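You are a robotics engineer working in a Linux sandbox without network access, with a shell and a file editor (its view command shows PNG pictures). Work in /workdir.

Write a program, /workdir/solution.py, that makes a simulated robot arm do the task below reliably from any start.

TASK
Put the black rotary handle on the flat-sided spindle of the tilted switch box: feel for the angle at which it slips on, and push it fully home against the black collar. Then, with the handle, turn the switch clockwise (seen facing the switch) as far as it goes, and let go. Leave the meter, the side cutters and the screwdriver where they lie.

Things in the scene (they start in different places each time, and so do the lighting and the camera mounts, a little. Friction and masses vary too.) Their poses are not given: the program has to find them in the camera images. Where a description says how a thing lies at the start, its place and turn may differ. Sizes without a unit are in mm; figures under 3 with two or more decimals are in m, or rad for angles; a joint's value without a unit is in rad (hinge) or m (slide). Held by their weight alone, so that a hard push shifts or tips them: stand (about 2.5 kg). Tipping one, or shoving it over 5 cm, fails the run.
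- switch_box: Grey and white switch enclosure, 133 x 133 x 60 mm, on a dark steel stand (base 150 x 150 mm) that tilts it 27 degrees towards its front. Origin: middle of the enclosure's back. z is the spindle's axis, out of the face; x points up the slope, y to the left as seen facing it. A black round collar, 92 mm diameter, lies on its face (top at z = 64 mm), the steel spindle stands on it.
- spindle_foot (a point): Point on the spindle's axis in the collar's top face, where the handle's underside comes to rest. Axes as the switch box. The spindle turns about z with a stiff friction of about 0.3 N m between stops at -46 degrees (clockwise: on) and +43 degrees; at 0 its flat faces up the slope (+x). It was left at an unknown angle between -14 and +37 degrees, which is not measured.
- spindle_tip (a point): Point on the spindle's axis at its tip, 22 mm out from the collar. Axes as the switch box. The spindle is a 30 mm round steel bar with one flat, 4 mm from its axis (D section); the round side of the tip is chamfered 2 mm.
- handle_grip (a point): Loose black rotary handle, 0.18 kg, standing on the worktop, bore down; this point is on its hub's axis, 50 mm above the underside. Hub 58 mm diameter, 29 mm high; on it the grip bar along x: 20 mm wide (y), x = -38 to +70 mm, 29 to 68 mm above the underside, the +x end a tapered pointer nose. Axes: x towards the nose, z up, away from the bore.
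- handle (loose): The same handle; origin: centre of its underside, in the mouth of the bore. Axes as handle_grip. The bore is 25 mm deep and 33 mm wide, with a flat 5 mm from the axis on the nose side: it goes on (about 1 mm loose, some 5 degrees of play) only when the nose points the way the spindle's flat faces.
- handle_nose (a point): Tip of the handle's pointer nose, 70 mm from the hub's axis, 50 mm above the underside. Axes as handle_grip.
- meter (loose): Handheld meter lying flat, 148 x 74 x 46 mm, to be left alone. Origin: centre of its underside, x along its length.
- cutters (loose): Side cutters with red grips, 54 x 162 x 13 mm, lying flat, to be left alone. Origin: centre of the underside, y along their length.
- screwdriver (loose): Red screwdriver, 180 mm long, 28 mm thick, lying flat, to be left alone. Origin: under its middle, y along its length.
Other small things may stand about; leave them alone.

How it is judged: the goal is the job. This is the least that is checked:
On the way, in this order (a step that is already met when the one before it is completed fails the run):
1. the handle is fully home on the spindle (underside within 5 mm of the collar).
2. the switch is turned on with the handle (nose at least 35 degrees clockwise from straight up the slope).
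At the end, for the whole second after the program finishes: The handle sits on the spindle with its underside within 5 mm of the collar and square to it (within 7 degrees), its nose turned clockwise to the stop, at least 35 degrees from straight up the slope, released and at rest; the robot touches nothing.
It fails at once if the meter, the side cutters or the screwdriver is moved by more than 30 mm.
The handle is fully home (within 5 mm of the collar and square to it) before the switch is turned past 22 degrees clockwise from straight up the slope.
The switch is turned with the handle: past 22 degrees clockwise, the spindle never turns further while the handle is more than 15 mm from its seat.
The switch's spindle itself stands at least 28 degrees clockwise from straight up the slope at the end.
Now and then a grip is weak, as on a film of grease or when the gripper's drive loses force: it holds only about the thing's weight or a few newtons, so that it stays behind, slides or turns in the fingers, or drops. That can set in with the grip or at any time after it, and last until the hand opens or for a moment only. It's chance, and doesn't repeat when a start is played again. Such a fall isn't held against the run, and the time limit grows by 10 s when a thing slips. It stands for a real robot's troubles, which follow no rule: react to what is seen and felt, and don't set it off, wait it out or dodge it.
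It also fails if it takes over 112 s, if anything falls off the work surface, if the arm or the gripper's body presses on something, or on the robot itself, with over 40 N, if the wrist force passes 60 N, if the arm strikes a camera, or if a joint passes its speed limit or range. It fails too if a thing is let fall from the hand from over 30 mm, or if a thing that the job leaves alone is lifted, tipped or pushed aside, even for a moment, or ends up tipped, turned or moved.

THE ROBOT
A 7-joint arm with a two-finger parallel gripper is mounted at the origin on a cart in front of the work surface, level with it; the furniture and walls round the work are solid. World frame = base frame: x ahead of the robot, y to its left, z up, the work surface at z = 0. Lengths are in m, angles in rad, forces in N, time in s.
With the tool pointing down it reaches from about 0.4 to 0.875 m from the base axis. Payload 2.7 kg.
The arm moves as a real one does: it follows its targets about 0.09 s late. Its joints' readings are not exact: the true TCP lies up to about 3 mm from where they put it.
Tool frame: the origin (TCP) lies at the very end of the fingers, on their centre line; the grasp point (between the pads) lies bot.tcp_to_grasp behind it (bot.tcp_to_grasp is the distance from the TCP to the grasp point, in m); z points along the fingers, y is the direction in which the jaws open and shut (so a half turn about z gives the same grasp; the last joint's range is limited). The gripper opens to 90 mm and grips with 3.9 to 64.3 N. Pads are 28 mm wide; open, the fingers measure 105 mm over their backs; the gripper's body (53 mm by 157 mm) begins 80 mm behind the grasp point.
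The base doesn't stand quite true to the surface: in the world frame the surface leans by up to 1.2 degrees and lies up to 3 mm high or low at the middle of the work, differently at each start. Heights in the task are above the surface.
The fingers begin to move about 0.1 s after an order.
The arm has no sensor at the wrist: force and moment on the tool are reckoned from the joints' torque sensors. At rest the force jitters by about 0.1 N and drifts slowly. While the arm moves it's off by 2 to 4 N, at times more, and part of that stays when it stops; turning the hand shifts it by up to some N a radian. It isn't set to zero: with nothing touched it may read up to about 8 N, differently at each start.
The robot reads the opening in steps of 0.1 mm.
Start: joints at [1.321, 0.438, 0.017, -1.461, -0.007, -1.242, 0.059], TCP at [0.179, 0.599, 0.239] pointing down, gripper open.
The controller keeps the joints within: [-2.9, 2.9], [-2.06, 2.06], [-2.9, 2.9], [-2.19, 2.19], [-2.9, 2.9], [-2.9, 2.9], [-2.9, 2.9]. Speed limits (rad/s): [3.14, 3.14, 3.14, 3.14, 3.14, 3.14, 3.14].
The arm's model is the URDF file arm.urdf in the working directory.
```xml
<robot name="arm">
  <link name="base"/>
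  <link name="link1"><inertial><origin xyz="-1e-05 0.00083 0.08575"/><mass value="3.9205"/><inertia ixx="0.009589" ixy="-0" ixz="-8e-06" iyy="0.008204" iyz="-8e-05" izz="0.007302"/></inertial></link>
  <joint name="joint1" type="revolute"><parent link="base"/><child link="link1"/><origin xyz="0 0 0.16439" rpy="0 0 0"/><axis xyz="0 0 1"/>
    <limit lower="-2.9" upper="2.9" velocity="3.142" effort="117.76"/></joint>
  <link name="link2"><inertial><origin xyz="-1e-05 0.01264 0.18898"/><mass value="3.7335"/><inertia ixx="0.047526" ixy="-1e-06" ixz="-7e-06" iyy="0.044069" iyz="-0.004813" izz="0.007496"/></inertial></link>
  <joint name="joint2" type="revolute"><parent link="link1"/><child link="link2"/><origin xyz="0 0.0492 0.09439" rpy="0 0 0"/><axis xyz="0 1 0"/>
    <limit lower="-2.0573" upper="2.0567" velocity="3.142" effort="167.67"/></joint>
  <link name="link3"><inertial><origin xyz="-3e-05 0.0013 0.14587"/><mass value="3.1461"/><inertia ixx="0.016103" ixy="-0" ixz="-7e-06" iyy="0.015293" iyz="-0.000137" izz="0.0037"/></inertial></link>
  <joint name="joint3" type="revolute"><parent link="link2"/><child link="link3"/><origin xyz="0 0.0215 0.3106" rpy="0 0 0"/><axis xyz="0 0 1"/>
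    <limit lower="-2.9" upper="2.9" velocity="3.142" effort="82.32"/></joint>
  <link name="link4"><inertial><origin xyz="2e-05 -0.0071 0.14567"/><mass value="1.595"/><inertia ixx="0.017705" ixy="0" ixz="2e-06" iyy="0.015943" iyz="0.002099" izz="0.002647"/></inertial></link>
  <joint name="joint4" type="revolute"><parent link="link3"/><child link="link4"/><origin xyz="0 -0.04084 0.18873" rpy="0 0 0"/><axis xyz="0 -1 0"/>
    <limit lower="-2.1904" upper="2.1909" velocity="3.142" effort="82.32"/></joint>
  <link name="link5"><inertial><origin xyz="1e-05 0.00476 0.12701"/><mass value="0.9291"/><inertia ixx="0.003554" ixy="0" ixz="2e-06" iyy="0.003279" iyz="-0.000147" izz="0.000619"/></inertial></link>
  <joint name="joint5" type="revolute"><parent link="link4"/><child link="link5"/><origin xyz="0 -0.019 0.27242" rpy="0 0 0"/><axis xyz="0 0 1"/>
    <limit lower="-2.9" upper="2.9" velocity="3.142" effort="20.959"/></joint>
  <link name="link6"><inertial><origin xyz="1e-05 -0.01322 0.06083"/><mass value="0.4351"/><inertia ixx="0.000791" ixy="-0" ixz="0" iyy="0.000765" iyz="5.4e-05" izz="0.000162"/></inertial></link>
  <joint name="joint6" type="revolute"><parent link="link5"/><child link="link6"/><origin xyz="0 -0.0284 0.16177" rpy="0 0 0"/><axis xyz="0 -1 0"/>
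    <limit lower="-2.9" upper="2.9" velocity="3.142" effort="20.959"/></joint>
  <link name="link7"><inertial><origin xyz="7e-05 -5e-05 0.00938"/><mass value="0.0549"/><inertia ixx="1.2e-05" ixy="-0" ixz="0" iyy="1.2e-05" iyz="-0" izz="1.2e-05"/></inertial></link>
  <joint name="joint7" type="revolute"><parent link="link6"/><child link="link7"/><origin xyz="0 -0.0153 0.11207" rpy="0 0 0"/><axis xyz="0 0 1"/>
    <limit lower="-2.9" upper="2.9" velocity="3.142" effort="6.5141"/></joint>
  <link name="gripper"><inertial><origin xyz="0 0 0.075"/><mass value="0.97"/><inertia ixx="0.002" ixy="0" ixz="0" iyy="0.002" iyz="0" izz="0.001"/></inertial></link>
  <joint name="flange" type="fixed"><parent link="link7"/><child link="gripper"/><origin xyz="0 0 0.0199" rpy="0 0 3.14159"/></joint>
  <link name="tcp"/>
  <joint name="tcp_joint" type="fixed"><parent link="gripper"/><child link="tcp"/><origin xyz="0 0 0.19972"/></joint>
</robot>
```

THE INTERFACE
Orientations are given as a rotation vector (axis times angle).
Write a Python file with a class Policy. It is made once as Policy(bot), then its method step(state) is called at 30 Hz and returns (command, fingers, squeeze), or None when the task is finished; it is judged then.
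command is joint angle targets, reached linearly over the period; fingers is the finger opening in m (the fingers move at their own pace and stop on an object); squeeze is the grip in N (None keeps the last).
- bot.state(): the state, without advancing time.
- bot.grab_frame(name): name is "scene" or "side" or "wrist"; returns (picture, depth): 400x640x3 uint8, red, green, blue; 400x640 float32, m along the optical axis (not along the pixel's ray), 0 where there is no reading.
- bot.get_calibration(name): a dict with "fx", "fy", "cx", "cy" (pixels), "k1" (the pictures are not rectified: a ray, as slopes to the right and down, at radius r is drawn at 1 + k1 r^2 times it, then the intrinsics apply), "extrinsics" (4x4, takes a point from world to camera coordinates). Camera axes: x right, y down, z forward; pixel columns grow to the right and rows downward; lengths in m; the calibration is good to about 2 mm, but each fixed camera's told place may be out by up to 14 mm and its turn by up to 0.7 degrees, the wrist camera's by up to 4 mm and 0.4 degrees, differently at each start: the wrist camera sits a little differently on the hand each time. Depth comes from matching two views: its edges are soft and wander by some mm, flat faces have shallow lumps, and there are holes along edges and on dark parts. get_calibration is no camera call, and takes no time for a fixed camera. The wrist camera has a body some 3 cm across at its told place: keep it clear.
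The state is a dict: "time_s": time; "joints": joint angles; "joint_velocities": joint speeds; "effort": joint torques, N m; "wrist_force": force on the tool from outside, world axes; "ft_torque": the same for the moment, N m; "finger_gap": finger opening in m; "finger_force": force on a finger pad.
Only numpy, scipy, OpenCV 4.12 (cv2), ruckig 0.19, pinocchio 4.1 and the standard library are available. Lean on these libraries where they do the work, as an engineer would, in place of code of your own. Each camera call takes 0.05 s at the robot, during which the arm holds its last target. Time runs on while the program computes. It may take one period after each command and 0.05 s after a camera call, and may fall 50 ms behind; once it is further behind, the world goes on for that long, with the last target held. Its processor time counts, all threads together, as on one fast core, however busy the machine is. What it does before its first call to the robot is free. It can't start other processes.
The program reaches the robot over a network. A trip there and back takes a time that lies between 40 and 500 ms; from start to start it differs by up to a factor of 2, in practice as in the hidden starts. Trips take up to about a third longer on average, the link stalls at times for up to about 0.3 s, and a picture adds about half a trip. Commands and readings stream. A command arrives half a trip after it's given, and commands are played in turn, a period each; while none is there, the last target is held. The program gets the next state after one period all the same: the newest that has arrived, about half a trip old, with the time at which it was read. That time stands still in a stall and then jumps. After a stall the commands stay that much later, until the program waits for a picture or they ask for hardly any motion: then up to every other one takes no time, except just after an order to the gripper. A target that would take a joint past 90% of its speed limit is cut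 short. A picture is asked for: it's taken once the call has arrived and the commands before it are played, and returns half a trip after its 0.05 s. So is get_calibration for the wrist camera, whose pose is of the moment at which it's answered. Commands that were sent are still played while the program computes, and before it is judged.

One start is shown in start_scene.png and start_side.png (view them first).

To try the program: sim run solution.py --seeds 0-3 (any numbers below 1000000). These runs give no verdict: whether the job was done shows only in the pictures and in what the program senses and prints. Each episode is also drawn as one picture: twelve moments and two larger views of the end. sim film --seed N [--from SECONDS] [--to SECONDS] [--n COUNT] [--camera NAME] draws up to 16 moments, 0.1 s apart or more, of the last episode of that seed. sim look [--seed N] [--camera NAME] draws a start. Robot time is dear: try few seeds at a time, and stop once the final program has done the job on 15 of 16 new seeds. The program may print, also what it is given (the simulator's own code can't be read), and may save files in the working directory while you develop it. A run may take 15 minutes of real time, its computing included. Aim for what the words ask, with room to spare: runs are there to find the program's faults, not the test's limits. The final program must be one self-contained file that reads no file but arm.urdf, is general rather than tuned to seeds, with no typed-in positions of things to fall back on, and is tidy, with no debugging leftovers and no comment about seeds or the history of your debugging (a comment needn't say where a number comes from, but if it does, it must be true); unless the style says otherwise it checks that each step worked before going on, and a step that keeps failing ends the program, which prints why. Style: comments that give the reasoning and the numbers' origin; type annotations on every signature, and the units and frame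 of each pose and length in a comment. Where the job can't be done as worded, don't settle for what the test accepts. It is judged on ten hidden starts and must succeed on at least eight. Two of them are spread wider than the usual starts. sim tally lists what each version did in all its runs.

View /workdir/start_scene.png

View /workdir/start_side.png

```bash
cd /workdir; ls -la; sim --help; sim run --help; sim film --help; sim look --help; nproc; python3 -V
```

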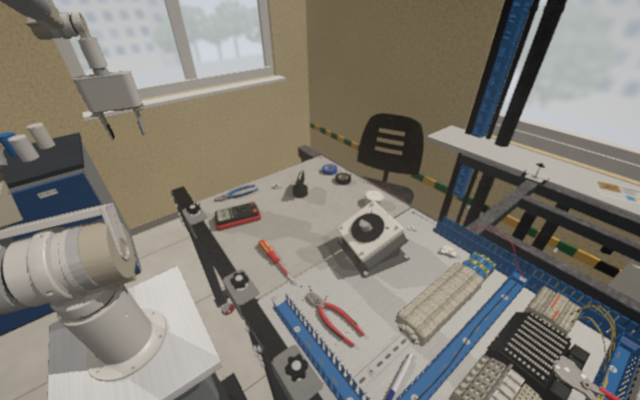

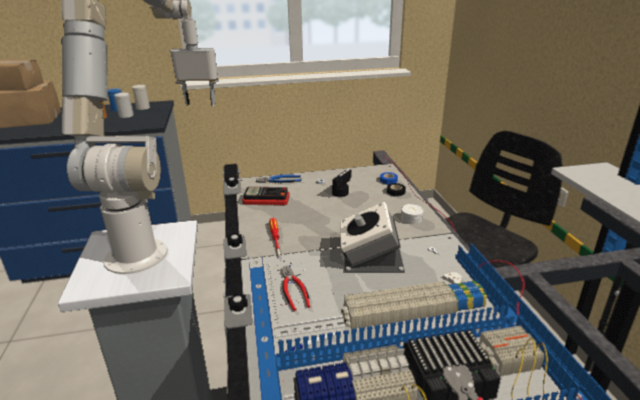

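```text
total 696
drwxr-xr-x  3 agent agent   4096 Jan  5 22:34 .
drwxr-xr-x 23 root  root    4096 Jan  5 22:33 ..
-rw-r--r--  1 agent agent   3460 Jan  1  1970 arm.urdf
drwxr-xr-x  2 agent agent   4096 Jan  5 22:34 pics
-rw-r--r--  1 agent agent 346084 Jan  1  1970 start_scene.png
-rw-r--r--  1 agent agent 346175 Jan  1  1970 start_side.png
usage: sim [-h] {run,look,film,tally} ...

positional arguments:
  {run,look,film,tally}

options:
  -h, --help            show this help message and exit
usage: sim run [-h] [--seeds SEEDS] [--film] program

positional arguments:
  program

options:
  -h, --help     show this help message and exit
  --seeds SEEDS
  --film
usage: sim film [-h] [--seed SEED] [--from START] [--to STOP] [--n N]
                [--camera CAMERA]

options:
  -h, --help       show this help message and exit
  --seed SEED
  --from START
  --to STOP
  --n N
  --camera CAMERA
usage: sim look [-h] [--seed SEED] [--camera CAMERA]

options:
  -h, --help       show this help message and exit
  --seed SEED
  --camera CAMERA
4
Python 3.13.15
```

```bash
cd /workdir; cat arm.urdf | head -5; for s in 1 2 3; do sim look --seed $s; done; sim look --seed 1 --camera wrist; ls pics
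mkdir -p data; cat > cap.py <<'E'
import numpy as np, pickle, time, os
class Policy:
    def __init__(s,bot):
        s.bot=bot; print([a for a in dir(bot) if not a.startswith('_')], bot.tcp_to_grasp)
    def step(s,st):
        print(st)
        d={}
        for n in ('scene','side','wrist'):
            d[n]=(s.bot.grab_frame(n),s.bot.get_calibration(n)); print(n,s.bot.state()['time_s'],d[n][1])
        d['st']=st
        pickle.dump(d,open('/workdir/data/cap_%d.pkl'%(time.time()*1000),'wb'))
        return None
E
sim run cap.py --seeds 0-7; ls data
```

```text
<robot name="arm">
  <link name="base"/>
  <link name="link1"><inertial><origin xyz="-1e-05 0.00083 0.08575"/><mass value="3.9205"/><inertia ixx="0.009589" ixy="-0" ixz="-8e-06" iyy="0.008204" iyz="-8e-05" izz="0.007302"/></inertial></link>
  <joint name="joint1" type="revolute"><parent link="base"/><child link="link1"/><origin xyz="0 0 0.16439" rpy="0 0 0"/><axis xyz="0 0 1"/>
    <limit lower="-2.9" upper="2.9" velocity="3.142" effort="117.76"/></joint>
picture: /workdir/pics/look_1.png
picture: /workdir/pics/look_2.png
picture: /workdir/pics/look_3.png
picture: /workdir/pics/look_4.png
look_1.png
look_2.png
look_3.png
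look_4.png
seed 0: ran (2.73 s)
  peaks (forces smoothed over 0.04 s; joint_speed as a share of its limit): {'wrist_N': 0.02, 'joint_speed': 0.0}
  printed:
    ['Unreachable', 'get_calibration', 'grab_frame', 'state', 'tcp_to_grasp'] 0.0115
    {'time_s': 0.0, 'joints': array([ 1.32109831,  0.4392981 ,  0.01657132, -1.46224513, -0.00727245,
           -1.24180321,  0.05850729]), 'joint_velocities': array([-0.00221251, -0.00088744, -0.00175983, -0.00054642,  0.0007965 ,
            0.00418849,  0.00034906]), 'effort': array([  0.95865429, -32.39307741,  -0.5444484 ,  15.96264737,
            -0.10267055,  -1.07450754,  -0.17671146]), 'wrist_force': array([ 2.38156052,  3.31096258, -5.46507772]), 'ft_torque': array([ 0.41397361, -0.63075053, -0.20443583]), 'finger_force': 0.0, 'finger_gap': 0.089577}
    scene 0.2833 {'fx': 277.51582651809525, 'fy': 277.51582651809525, 'cx': 312.8420481931718, 'cy': 199.11386738471646, 'k1': -0.023321707962632336, 'extrinsics': array([[ 0.82809975, -0.55919905, -0.0393348 , -0.39983825],
           [-0.35075379, -0.46212691, -0.81450015,  0.2900927 ],
           [ 0.43729004,  0.6882842 , -0.57882836,  0.63632217],
           [ 0.        ,  0.        ,  0.        ,  1.        ]])}
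    side 0.6833 {'fx': 448.239292345992, 'fy': 448.239292345992, 'cx': 319.49764574019326, 'cy': 186.54756841017834, 'k1': 0.008873266020055434, 'extrinsics': array([[ 0.9786099 , -0.20352511, -0.03000318, -0.50029751],
           [-0.11499129, -0.42022121, -0.90010618,  0.17367313],
           [ 0.17058624,  0.88430293, -0.43463625,  1.21205344],
           [ 0.        ,  0.        ,  0.        ,  1.        ]])}
    wrist 1.3167 {'fx': 346.45804289133787, 'fy': 346.45804289133787, 'cx': 318.5190525599096, 'cy': 198.14610728895428, 'k1': -0.03459607025538089, 'extrinsics': array([[ 0.95809625, -0.28644385, -0.00121916, -0.01981301],
           [-0.27648247, -0.9258735 ,  0.25751835,  0.56948148],
           [-0.07489333, -0.24639029, -0.96627264,  0.58376423],
           [ 0.        ,  0.        ,  0.        ,  1.        ]])}
seed 1: ran (2.57 s)
  peaks (forces smoothed over 0.04 s; joint_speed as a share of its limit): {'wrist_N': 0.02, 'joint_speed': 0.0}
  printed:
    ['Unreachable', 'get_calibration', 'grab_frame', 'state', 'tcp_to_grasp'] 0.0115
    {'time_s': 0.0, 'joints': array([ 1.32112249,  0.43925574,  0.01657214, -1.46226   , -0.00726437,
           -1.24180064,  0.05849802]), 'joint_velocities': array([-0.00177958, -0.00012533,  0.00225416,  0.00154397,  0.00148304,
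            0.00198782,  0.00092057]), 'effort': array([  0.50187778, -36.82267127,  -0.21654238,  13.34161831,
            -0.61420294,   0.75054674,  -0.17584348]), 'wrist_force': array([ 0.14318343, -4.05936081, -1.43360598]), 'ft_torque': array([-0.19692709,  0.04917061, -0.19389217]), 'finger_force': 0.0, 'finger_gap': 0.089577}
    scene 0.25 {'fx': 277.51582651809525, 'fy': 277.51582651809525, 'cx': 312.8420481931718, 'cy': 199.11386738471646, 'k1': -0.023321707962632336, 'extrinsics': array([[ 0.82922845, -0.55865645, -0.01682676, -0.42149635],
           [-0.34122855, -0.48219125, -0.80687959,  0.30117362],
           [ 0.44265477,  0.67482929, -0.59047624,  0.60651303],
           [ 0.        ,  0.        ,  0.        ,  1.        ]])}
    side 0.6 {'fx': 448.239292345992, 'fy': 448.239292345992, 'cx': 319.49764574019326, 'cy': 186.54756841017834, 'k1': 0.008873266020055434, 'extrinsics': array([[ 0.98120245, -0.19080874, -0.02887521, -0.51304595],
           [-0.11670402, -0.46752921, -0.87624004,  0.14955088],
           [ 0.15369425,  0.86313873, -0.48100895,  1.22836339],
           [ 0.        ,  0.        ,  0.        ,  1.        ]])}
    wrist 1.1667 {'fx': 346.45804289133787, 'fy': 346.45804289133787, 'cx': 318.5190525599096, 'cy': 198.14610728895428, 'k1': -0.03459607025538089, 'extrinsics': array([[ 0.95810312, -0.28642084, -0.00122971, -0.01980799],
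           [-0.27645959, -0.92588736,  0.2574931 ,  0.56947894],
           [-0.07488996, -0.24636498, -0.96627936,  0.583771  ],
           [ 0.        ,  0.        ,  0.        ,  1.        ]])}
seed 2: ran (3.28 s)
  peaks (forces smoothed over 0.04 s; joint_speed as a share of its limit): {'wrist_N': 0.01, 'joint_speed': 0.0}
  printed:
    ['Unreachable', 'get_calibration', 'grab_frame', 'state', 'tcp_to_grasp'] 0.0115
    {'time_s': 0.0, 'joints': array([ 1.32110448,  0.43930514,  0.01656583, -1.46225432, -0.00727823,
           -1.2417854 ,  0.05850113]), 'joint_velocities': array([ 0.00115649,  0.00077479,  0.00138937, -0.00194509,  0.00090859,
            0.00085668,  0.00038127]), 'effort': array([ 1.24356938e-01, -3.18097866e+01, -1.33041646e+00,  1.34934578e+01,
           -1.12158693e+00, -1.67691913e-02, -6.57415493e-02]), 'wrist_force': array([-0.18938516, -0.80450544, -4.93027417]), 'ft_torque': array([ 0.18088241,  0.34847975, -0.06672651]), 'finger_force': 0.0, 'finger_gap': 0.089577}
    scene 0.3833 {'fx': 277.51582651809525, 'fy': 277.51582651809525, 'cx': 312.8420481931718, 'cy': 199.11386738471646, 'k1': -0.023321707962632336, 'extrinsics': array([[ 0.83413997, -0.55153167, -0.00482999, -0.40661906],
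           [-0.32334046, -0.48189018, -0.81439106,  0.26988055],
           [ 0.44683494,  0.68087787, -0.58029636,  0.62964821],
           [ 0.        ,  0.        ,  0.        ,  1.        ]])}
    side 0.925 {'fx': 448.239292345992, 'fy': 448.239292345992, 'cx': 319.49764574019326, 'cy': 186.54756841017834, 'k1': 0.008873266020055434, 'extrinsics': array([[ 0.98112087, -0.19305907, -0.01140286, -0.5234469 ],
           [-0.0922837 , -0.41553714, -0.90488265,  0.19016308],
           [ 0.16995749,  0.88885155, -0.42550837,  1.21129209],
           [ 0.        ,  0.        ,  0.        ,  1.        ]])}
    wrist 1.825 {'fx': 346.45804289133787, 'fy': 346.45804289133787, 'cx': 318.5190525599096, 'cy': 198.14610728895428, 'k1': -0.03459607025538089, 'extrinsics': array([[ 0.95809468, -0.28644914, -0.00121632, -0.01982043],
           [-0.27648759, -0.92586952,  0.25752719,  0.56947644],
           [-0.07489459, -0.24639913, -0.96627029,  0.58376377],
           [ 0.        ,  0.        ,  0.        ,  1.        ]])}
seed 3: ran (2.82 s)
  peaks (forces smoothed over 0.04 s; joint_speed as a share of its limit): {'wrist_N': 0.02, 'joint_speed': 0.0}
  printed:
    ['Unreachable', 'get_calibration', 'grab_frame', 'state', 'tcp_to_grasp'] 0.0115
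    {'time_s': 0.0, 'joints': array([ 1.32107794,  0.43926875,  0.0165474 , -1.46225557, -0.0072757 ,
           -1.24179388,  0.05850242]), 'joint_velocities': array([ 1.12154526e-04,  1.31918425e-03, -4.53147452e-04, -7.36200351e-04,
           -6.46757820e-04, -2.59285656e-03,  8.70700736e-05]), 'effort': array([ 1.59824141e+00, -3.62485310e+01,  1.28049835e-02,  1.03903240e+01,
           -1.24715596e-01, -2.56322630e-01, -2.74306912e-02]), 'wrist_force': array([1.83730787, 0.59306968, 1.34440755]), 'ft_torque': array([ 0.08260495, -0.1497775 , -0.06302077]), 'finger_force': 0.0, 'finger_gap': 0.089577}
    scene 0.2917 {'fx': 277.51582651809525, 'fy': 277.51582651809525, 'cx': 312.8420481931718, 'cy': 199.11386738471646, 'k1': -0.023321707962632336, 'extrinsics': array([[ 0.85370888, -0.51934046,  0.03829659, -0.41050023],
           [-0.27105598, -0.50595445, -0.81886431,  0.26359263],
           [ 0.4446457 ,  0.68869121, -0.57270814,  0.61690876],
           [ 0.        ,  0.        ,  0.        ,  1.        ]])}
    side 0.7167 {'fx': 448.239292345992, 'fy': 448.239292345992, 'cx': 319.49764574019326, 'cy': 186.54756841017834, 'k1': 0.008873266020055434, 'extrinsics': array([[ 0.98016599, -0.19243362,  0.04737018, -0.52510209],
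           [-0.04624126, -0.45450448, -0.88954338,  0.12479413],
           [ 0.19270801,  0.86970971, -0.45438821,  1.20459371],
           [ 0.        ,  0.        ,  0.        ,  1.        ]])}
    wrist 1.3917 {'fx': 346.45804289133787, 'fy': 346.45804289133787, 'cx': 318.5190525599096, 'cy': 198.14610728895428, 'k1': -0.03459607025538089, 'extrinsics': array([[ 0.9580856 , -0.28647956, -0.00120365, -0.0198242 ],
           [-0.27652259, -0.92586796,  0.25749521,  0.56948207],
           [-0.07488154, -0.24636961, -0.96627883,  0.58376638],
           [ 0.        ,  0.        ,  0.        ,  1.        ]])}
seed 4: ran (3.12 s)
  peaks (forces smoothed over 0.04 s; joint_speed as a share of its limit): {'wrist_N': 0.03, 'joint_speed': 0.0}
  printed:
    ['Unreachable', 'get_calibration', 'grab_frame', 'state', 'tcp_to_grasp'] 0.0115
    {'time_s': 0.0, 'joints': array([ 1.32111686,  0.43925468,  0.01656974, -1.46224458, -0.00726619,
           -1.24180442,  0.05849262]), 'joint_velocities': array([-8.93254721e-04, -7.49451057e-04, -9.93442374e-04, -8.05651984e-05,
            8.69472222e-04,  1.32630972e-03, -4.79066490e-04]), 'effort': array([ -3.02350599, -37.08192732,  -3.47635952,  16.8200007 ,
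            -2.10433489,   0.60171751,  -0.31179849]), 'wrist_force': array([-5.25360977, -0.98562749, -1.27516337]), 'ft_torque': array([-0.06532437,  0.81229735, -0.2864427 ]), 'finger_force': 0.0, 'finger_gap': 0.089577}
    scene 0.3583 {'fx': 277.51582651809525, 'fy': 277.51582651809525, 'cx': 312.8420481931718, 'cy': 199.11386738471646, 'k1': -0.023321707962632336, 'extrinsics': array([[ 0.83068965, -0.55668044, -0.00784828, -0.411358  ],
           [-0.35347344, -0.51646409, -0.77994959,  0.29549528],
           [ 0.43012933,  0.65067021, -0.62579312,  0.6367564 ],
           [ 0.        ,  0.        ,  0.        ,  1.        ]])}
    side 0.8667 {'fx': 448.239292345992, 'fy': 448.239292345992, 'cx': 319.49764574019326, 'cy': 186.54756841017834, 'k1': 0.008873266020055434, 'extrinsics': array([[ 0.98147006, -0.19157537,  0.00392389, -0.52271356],
           [-0.08472474, -0.45224327, -0.88786133,  0.16784162],
           [ 0.17186691,  0.87107687, -0.4600944 ,  1.2211825 ],
           [ 0.        ,  0.        ,  0.        ,  1.        ]])}
    wrist 1.6667 {'fx': 346.45804289133787, 'fy': 346.45804289133787, 'cx': 318.5190525599096, 'cy': 198.14610728895428, 'k1': -0.03459607025538089, 'extrinsics': array([[ 0.95810041, -0.28642992, -0.00122616, -0.01980839],
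           [-0.27646991, -0.92588668,  0.25748447,  0.56948445],
           [-0.07488654, -0.24635698, -0.96628166,  0.58377105],
           [ 0.        ,  0.        ,  0.        ,  1.        ]])}
seed 5: ran (2.73 s)
  peaks (forces smoothed over 0.04 s; joint_speed as a share of its limit): {'wrist_N': 0.02, 'joint_speed': 0.0}
  printed:
    ['Unreachable', 'get_calibration', 'grab_frame', 'state', 'tcp_to_grasp'] 0.0115
    {'time_s': 0.0, 'joints': array([ 1.32110577,  0.43930306,  0.01656721, -1.4622525 , -0.00726916,
           -1.24179579,  0.05849127]), 'joint_velocities': array([-1.17194052e-03, -1.80566547e-03,  5.45973268e-04, -5.27240420e-05,
            9.13511949e-04, -2.17408000e-03, -1.30358705e-03]), 'effort': array([-1.17929853e-03, -2.99890108e+01, -7.63920994e-01,  1.75740347e+01,
            1.89048055e-01,  1.42054541e+00,  7.63322660e-01]), 'wrist_force': array([ 0.23084762, -3.70267476, -0.91447024]), 'ft_torque': array([-1.08156321, -0.24456891,  0.73748262]), 'finger_force': 0.0, 'finger_gap': 0.089577}
    scene 0.2833 {'fx': 277.51582651809525, 'fy': 277.51582651809525, 'cx': 312.8420481931718, 'cy': 199.11386738471646, 'k1': -0.023321707962632336, 'extrinsics': array([[ 0.81789494, -0.57493123, -0.02240424, -0.4086796 ],
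           [-0.33643362, -0.44629502, -0.8292365 ,  0.31439739],
           [ 0.46675506,  0.68576588, -0.55844863,  0.58853899],
           [ 0.        ,  0.        ,  0.        ,  1.        ]])}
    side 0.6833 {'fx': 448.239292345992, 'fy': 448.239292345992, 'cx': 319.49764574019326, 'cy': 186.54756841017834, 'k1': 0.008873266020055434, 'extrinsics': array([[ 0.98501879, -0.17112951, -0.02127625, -0.4982357 ],
           [-0.09202874, -0.4173118 , -0.90409157,  0.1735924 ],
           [ 0.14583792,  0.89250521, -0.4268088 ,  1.23122512],
           [ 0.        ,  0.        ,  0.        ,  1.        ]])}
    wrist 1.3083 {'fx': 346.45804289133787, 'fy': 346.45804289133787, 'cx': 318.5190525599096, 'cy': 198.14610728895428, 'k1': -0.03459607025538089, 'extrinsics': array([[ 0.95809688, -0.28644176, -0.00122007, -0.01981788],
           [-0.27648013, -0.92587389,  0.25751945,  0.56948381],
           [-0.07489395, -0.24639126, -0.96627235,  0.58376288],
           [ 0.        ,  0.        ,  0.        ,  1.        ]])}
seed 6: ran (2.84 s)
  peaks (forces smoothed over 0.04 s; joint_speed as a share of its limit): {'wrist_N': 0.03, 'joint_speed': 0.0}
  printed:
    ['Unreachable', 'get_calibration', 'grab_frame', 'state', 'tcp_to_grasp'] 0.0115
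    {'time_s': 0.0, 'joints': array([ 1.32111509,  0.43925315,  0.01657224, -1.46224921, -0.00727146,
           -1.24179448,  0.05849933]), 'joint_velocities': array([ 6.74476016e-05, -9.33324176e-04, -1.02502024e-03,  5.21870580e-04,
            5.44221741e-06, -5.48483322e-04,  1.75478656e-04]), 'effort': array([ -2.33617738, -36.50442259,  -3.15858814,  13.41344966,
            -0.96321927,  -1.16497355,   0.31667045]), 'wrist_force': array([-1.20541779,  4.80799071,  0.43051733]), 'ft_torque': array([0.6553125 , 0.1372117 , 0.31430291]), 'finger_force': 0.0, 'finger_gap': 0.089577}
    scene 0.3 {'fx': 277.51582651809525, 'fy': 277.51582651809525, 'cx': 312.8420481931718, 'cy': 199.11386738471646, 'k1': -0.023321707962632336, 'extrinsics': array([[ 0.82865128, -0.55906388, -0.0280113 , -0.40716567],
           [-0.35336799, -0.48364503, -0.80076123,  0.32678958],
           [ 0.43412915,  0.67345012, -0.59832835,  0.62198325],
           [ 0.        ,  0.        ,  0.        ,  1.        ]])}
    side 0.7333 {'fx': 448.239292345992, 'fy': 448.239292345992, 'cx': 319.49764574019326, 'cy': 186.54756841017834, 'k1': 0.008873266020055434, 'extrinsics': array([[ 0.98105614, -0.19368046, -0.00408963, -0.51518006],
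           [-0.09148852, -0.44460518, -0.89104214,  0.17560154],
           [ 0.17075917,  0.87453652, -0.45390218,  1.22518732],
           [ 0.        ,  0.        ,  0.        ,  1.        ]])}
    wrist 1.4167 {'fx': 346.45804289133787, 'fy': 346.45804289133787, 'cx': 318.5190525599096, 'cy': 198.14610728895428, 'k1': -0.03459607025538089, 'extrinsics': array([[ 0.95810232, -0.28642352, -0.00122944, -0.01980795],
           [-0.27646295, -0.92588889,  0.25748398,  0.56948731],
           [-0.07488779, -0.2463561 , -0.96628179,  0.58376882],
           [ 0.        ,  0.        ,  0.        ,  1.        ]])}
seed 7: ran (3.06 s)
  peaks (forces smoothed over 0.04 s; joint_speed as a share of its limit): {'wrist_N': 0.01, 'joint_speed': 0.0}
  printed:
    ['Unreachable', 'get_calibration', 'grab_frame', 'state', 'tcp_to_grasp'] 0.0115
    {'time_s': 0.0, 'joints': array([ 1.32108732,  0.43927598,  0.01655892, -1.4622548 , -0.0072749 ,
           -1.24179338,  0.05849882]), 'joint_velocities': array([ 6.91564538e-05, -2.62049282e-07,  1.43929252e-03, -1.40662243e-03,
            7.93208463e-04,  4.09894537e-04, -1.02858813e-03]), 'effort': array([  1.46837726, -37.00558682,   0.18620206,  16.33222928,
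            -0.14486359,   0.65206432,   0.04527117]), 'wrist_force': array([ 1.08972454, -3.30137279,  0.21493178]), 'ft_torque': array([-0.37351096, -0.11353766,  0.03646024]), 'finger_force': 0.0, 'finger_gap': 0.089577}
    scene 0.3417 {'fx': 277.51582651809525, 'fy': 277.51582651809525, 'cx': 312.8420481931718, 'cy': 199.11386738471646, 'k1': -0.023321707962632336, 'extrinsics': array([[ 0.80473343, -0.59330805, -0.01973999, -0.40240059],
           [-0.33737449, -0.42973135, -0.83756159,  0.30241963],
           [ 0.48844914,  0.68067358, -0.54598619,  0.59977737],
           [ 0.        ,  0.        ,  0.        ,  1.        ]])}
    side 0.8333 {'fx': 448.239292345992, 'fy': 448.239292345992, 'cx': 319.49764574019326, 'cy': 186.54756841017834, 'k1': 0.008873266020055434, 'extrinsics': array([[ 0.98405545, -0.17612638,  0.0247865 , -0.50473874],
           [-0.05131173, -0.41455474, -0.90857662,  0.14886477],
           [ 0.17029967,  0.89281794, -0.4169822 ,  1.22239467],
           [ 0.        ,  0.        ,  0.        ,  1.        ]])}
    wrist 1.6083 {'fx': 346.45804289133787, 'fy': 346.45804289133787, 'cx': 318.5190525599096, 'cy': 198.14610728895428, 'k1': -0.03459607025538089, 'extrinsics': array([[ 0.95809182, -0.28645872, -0.00121413, -0.01981605],
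           [-0.27650046, -0.92587667,  0.25748766,  0.56949129],
           [-0.07488372, -0.24636111, -0.96628083,  0.58376112],
           [ 0.        ,  0.        ,  0.        ,  1.        ]])}
8 run
cap_1799188522180.pkl
cap_1799188522474.pkl
cap_1799188522787.pkl
cap_1799188522835.pkl
cap_1799188527812.pkl
cap_1799188528231.pkl
cap_1799188528386.pkl
cap_1799188528390.pkl
```

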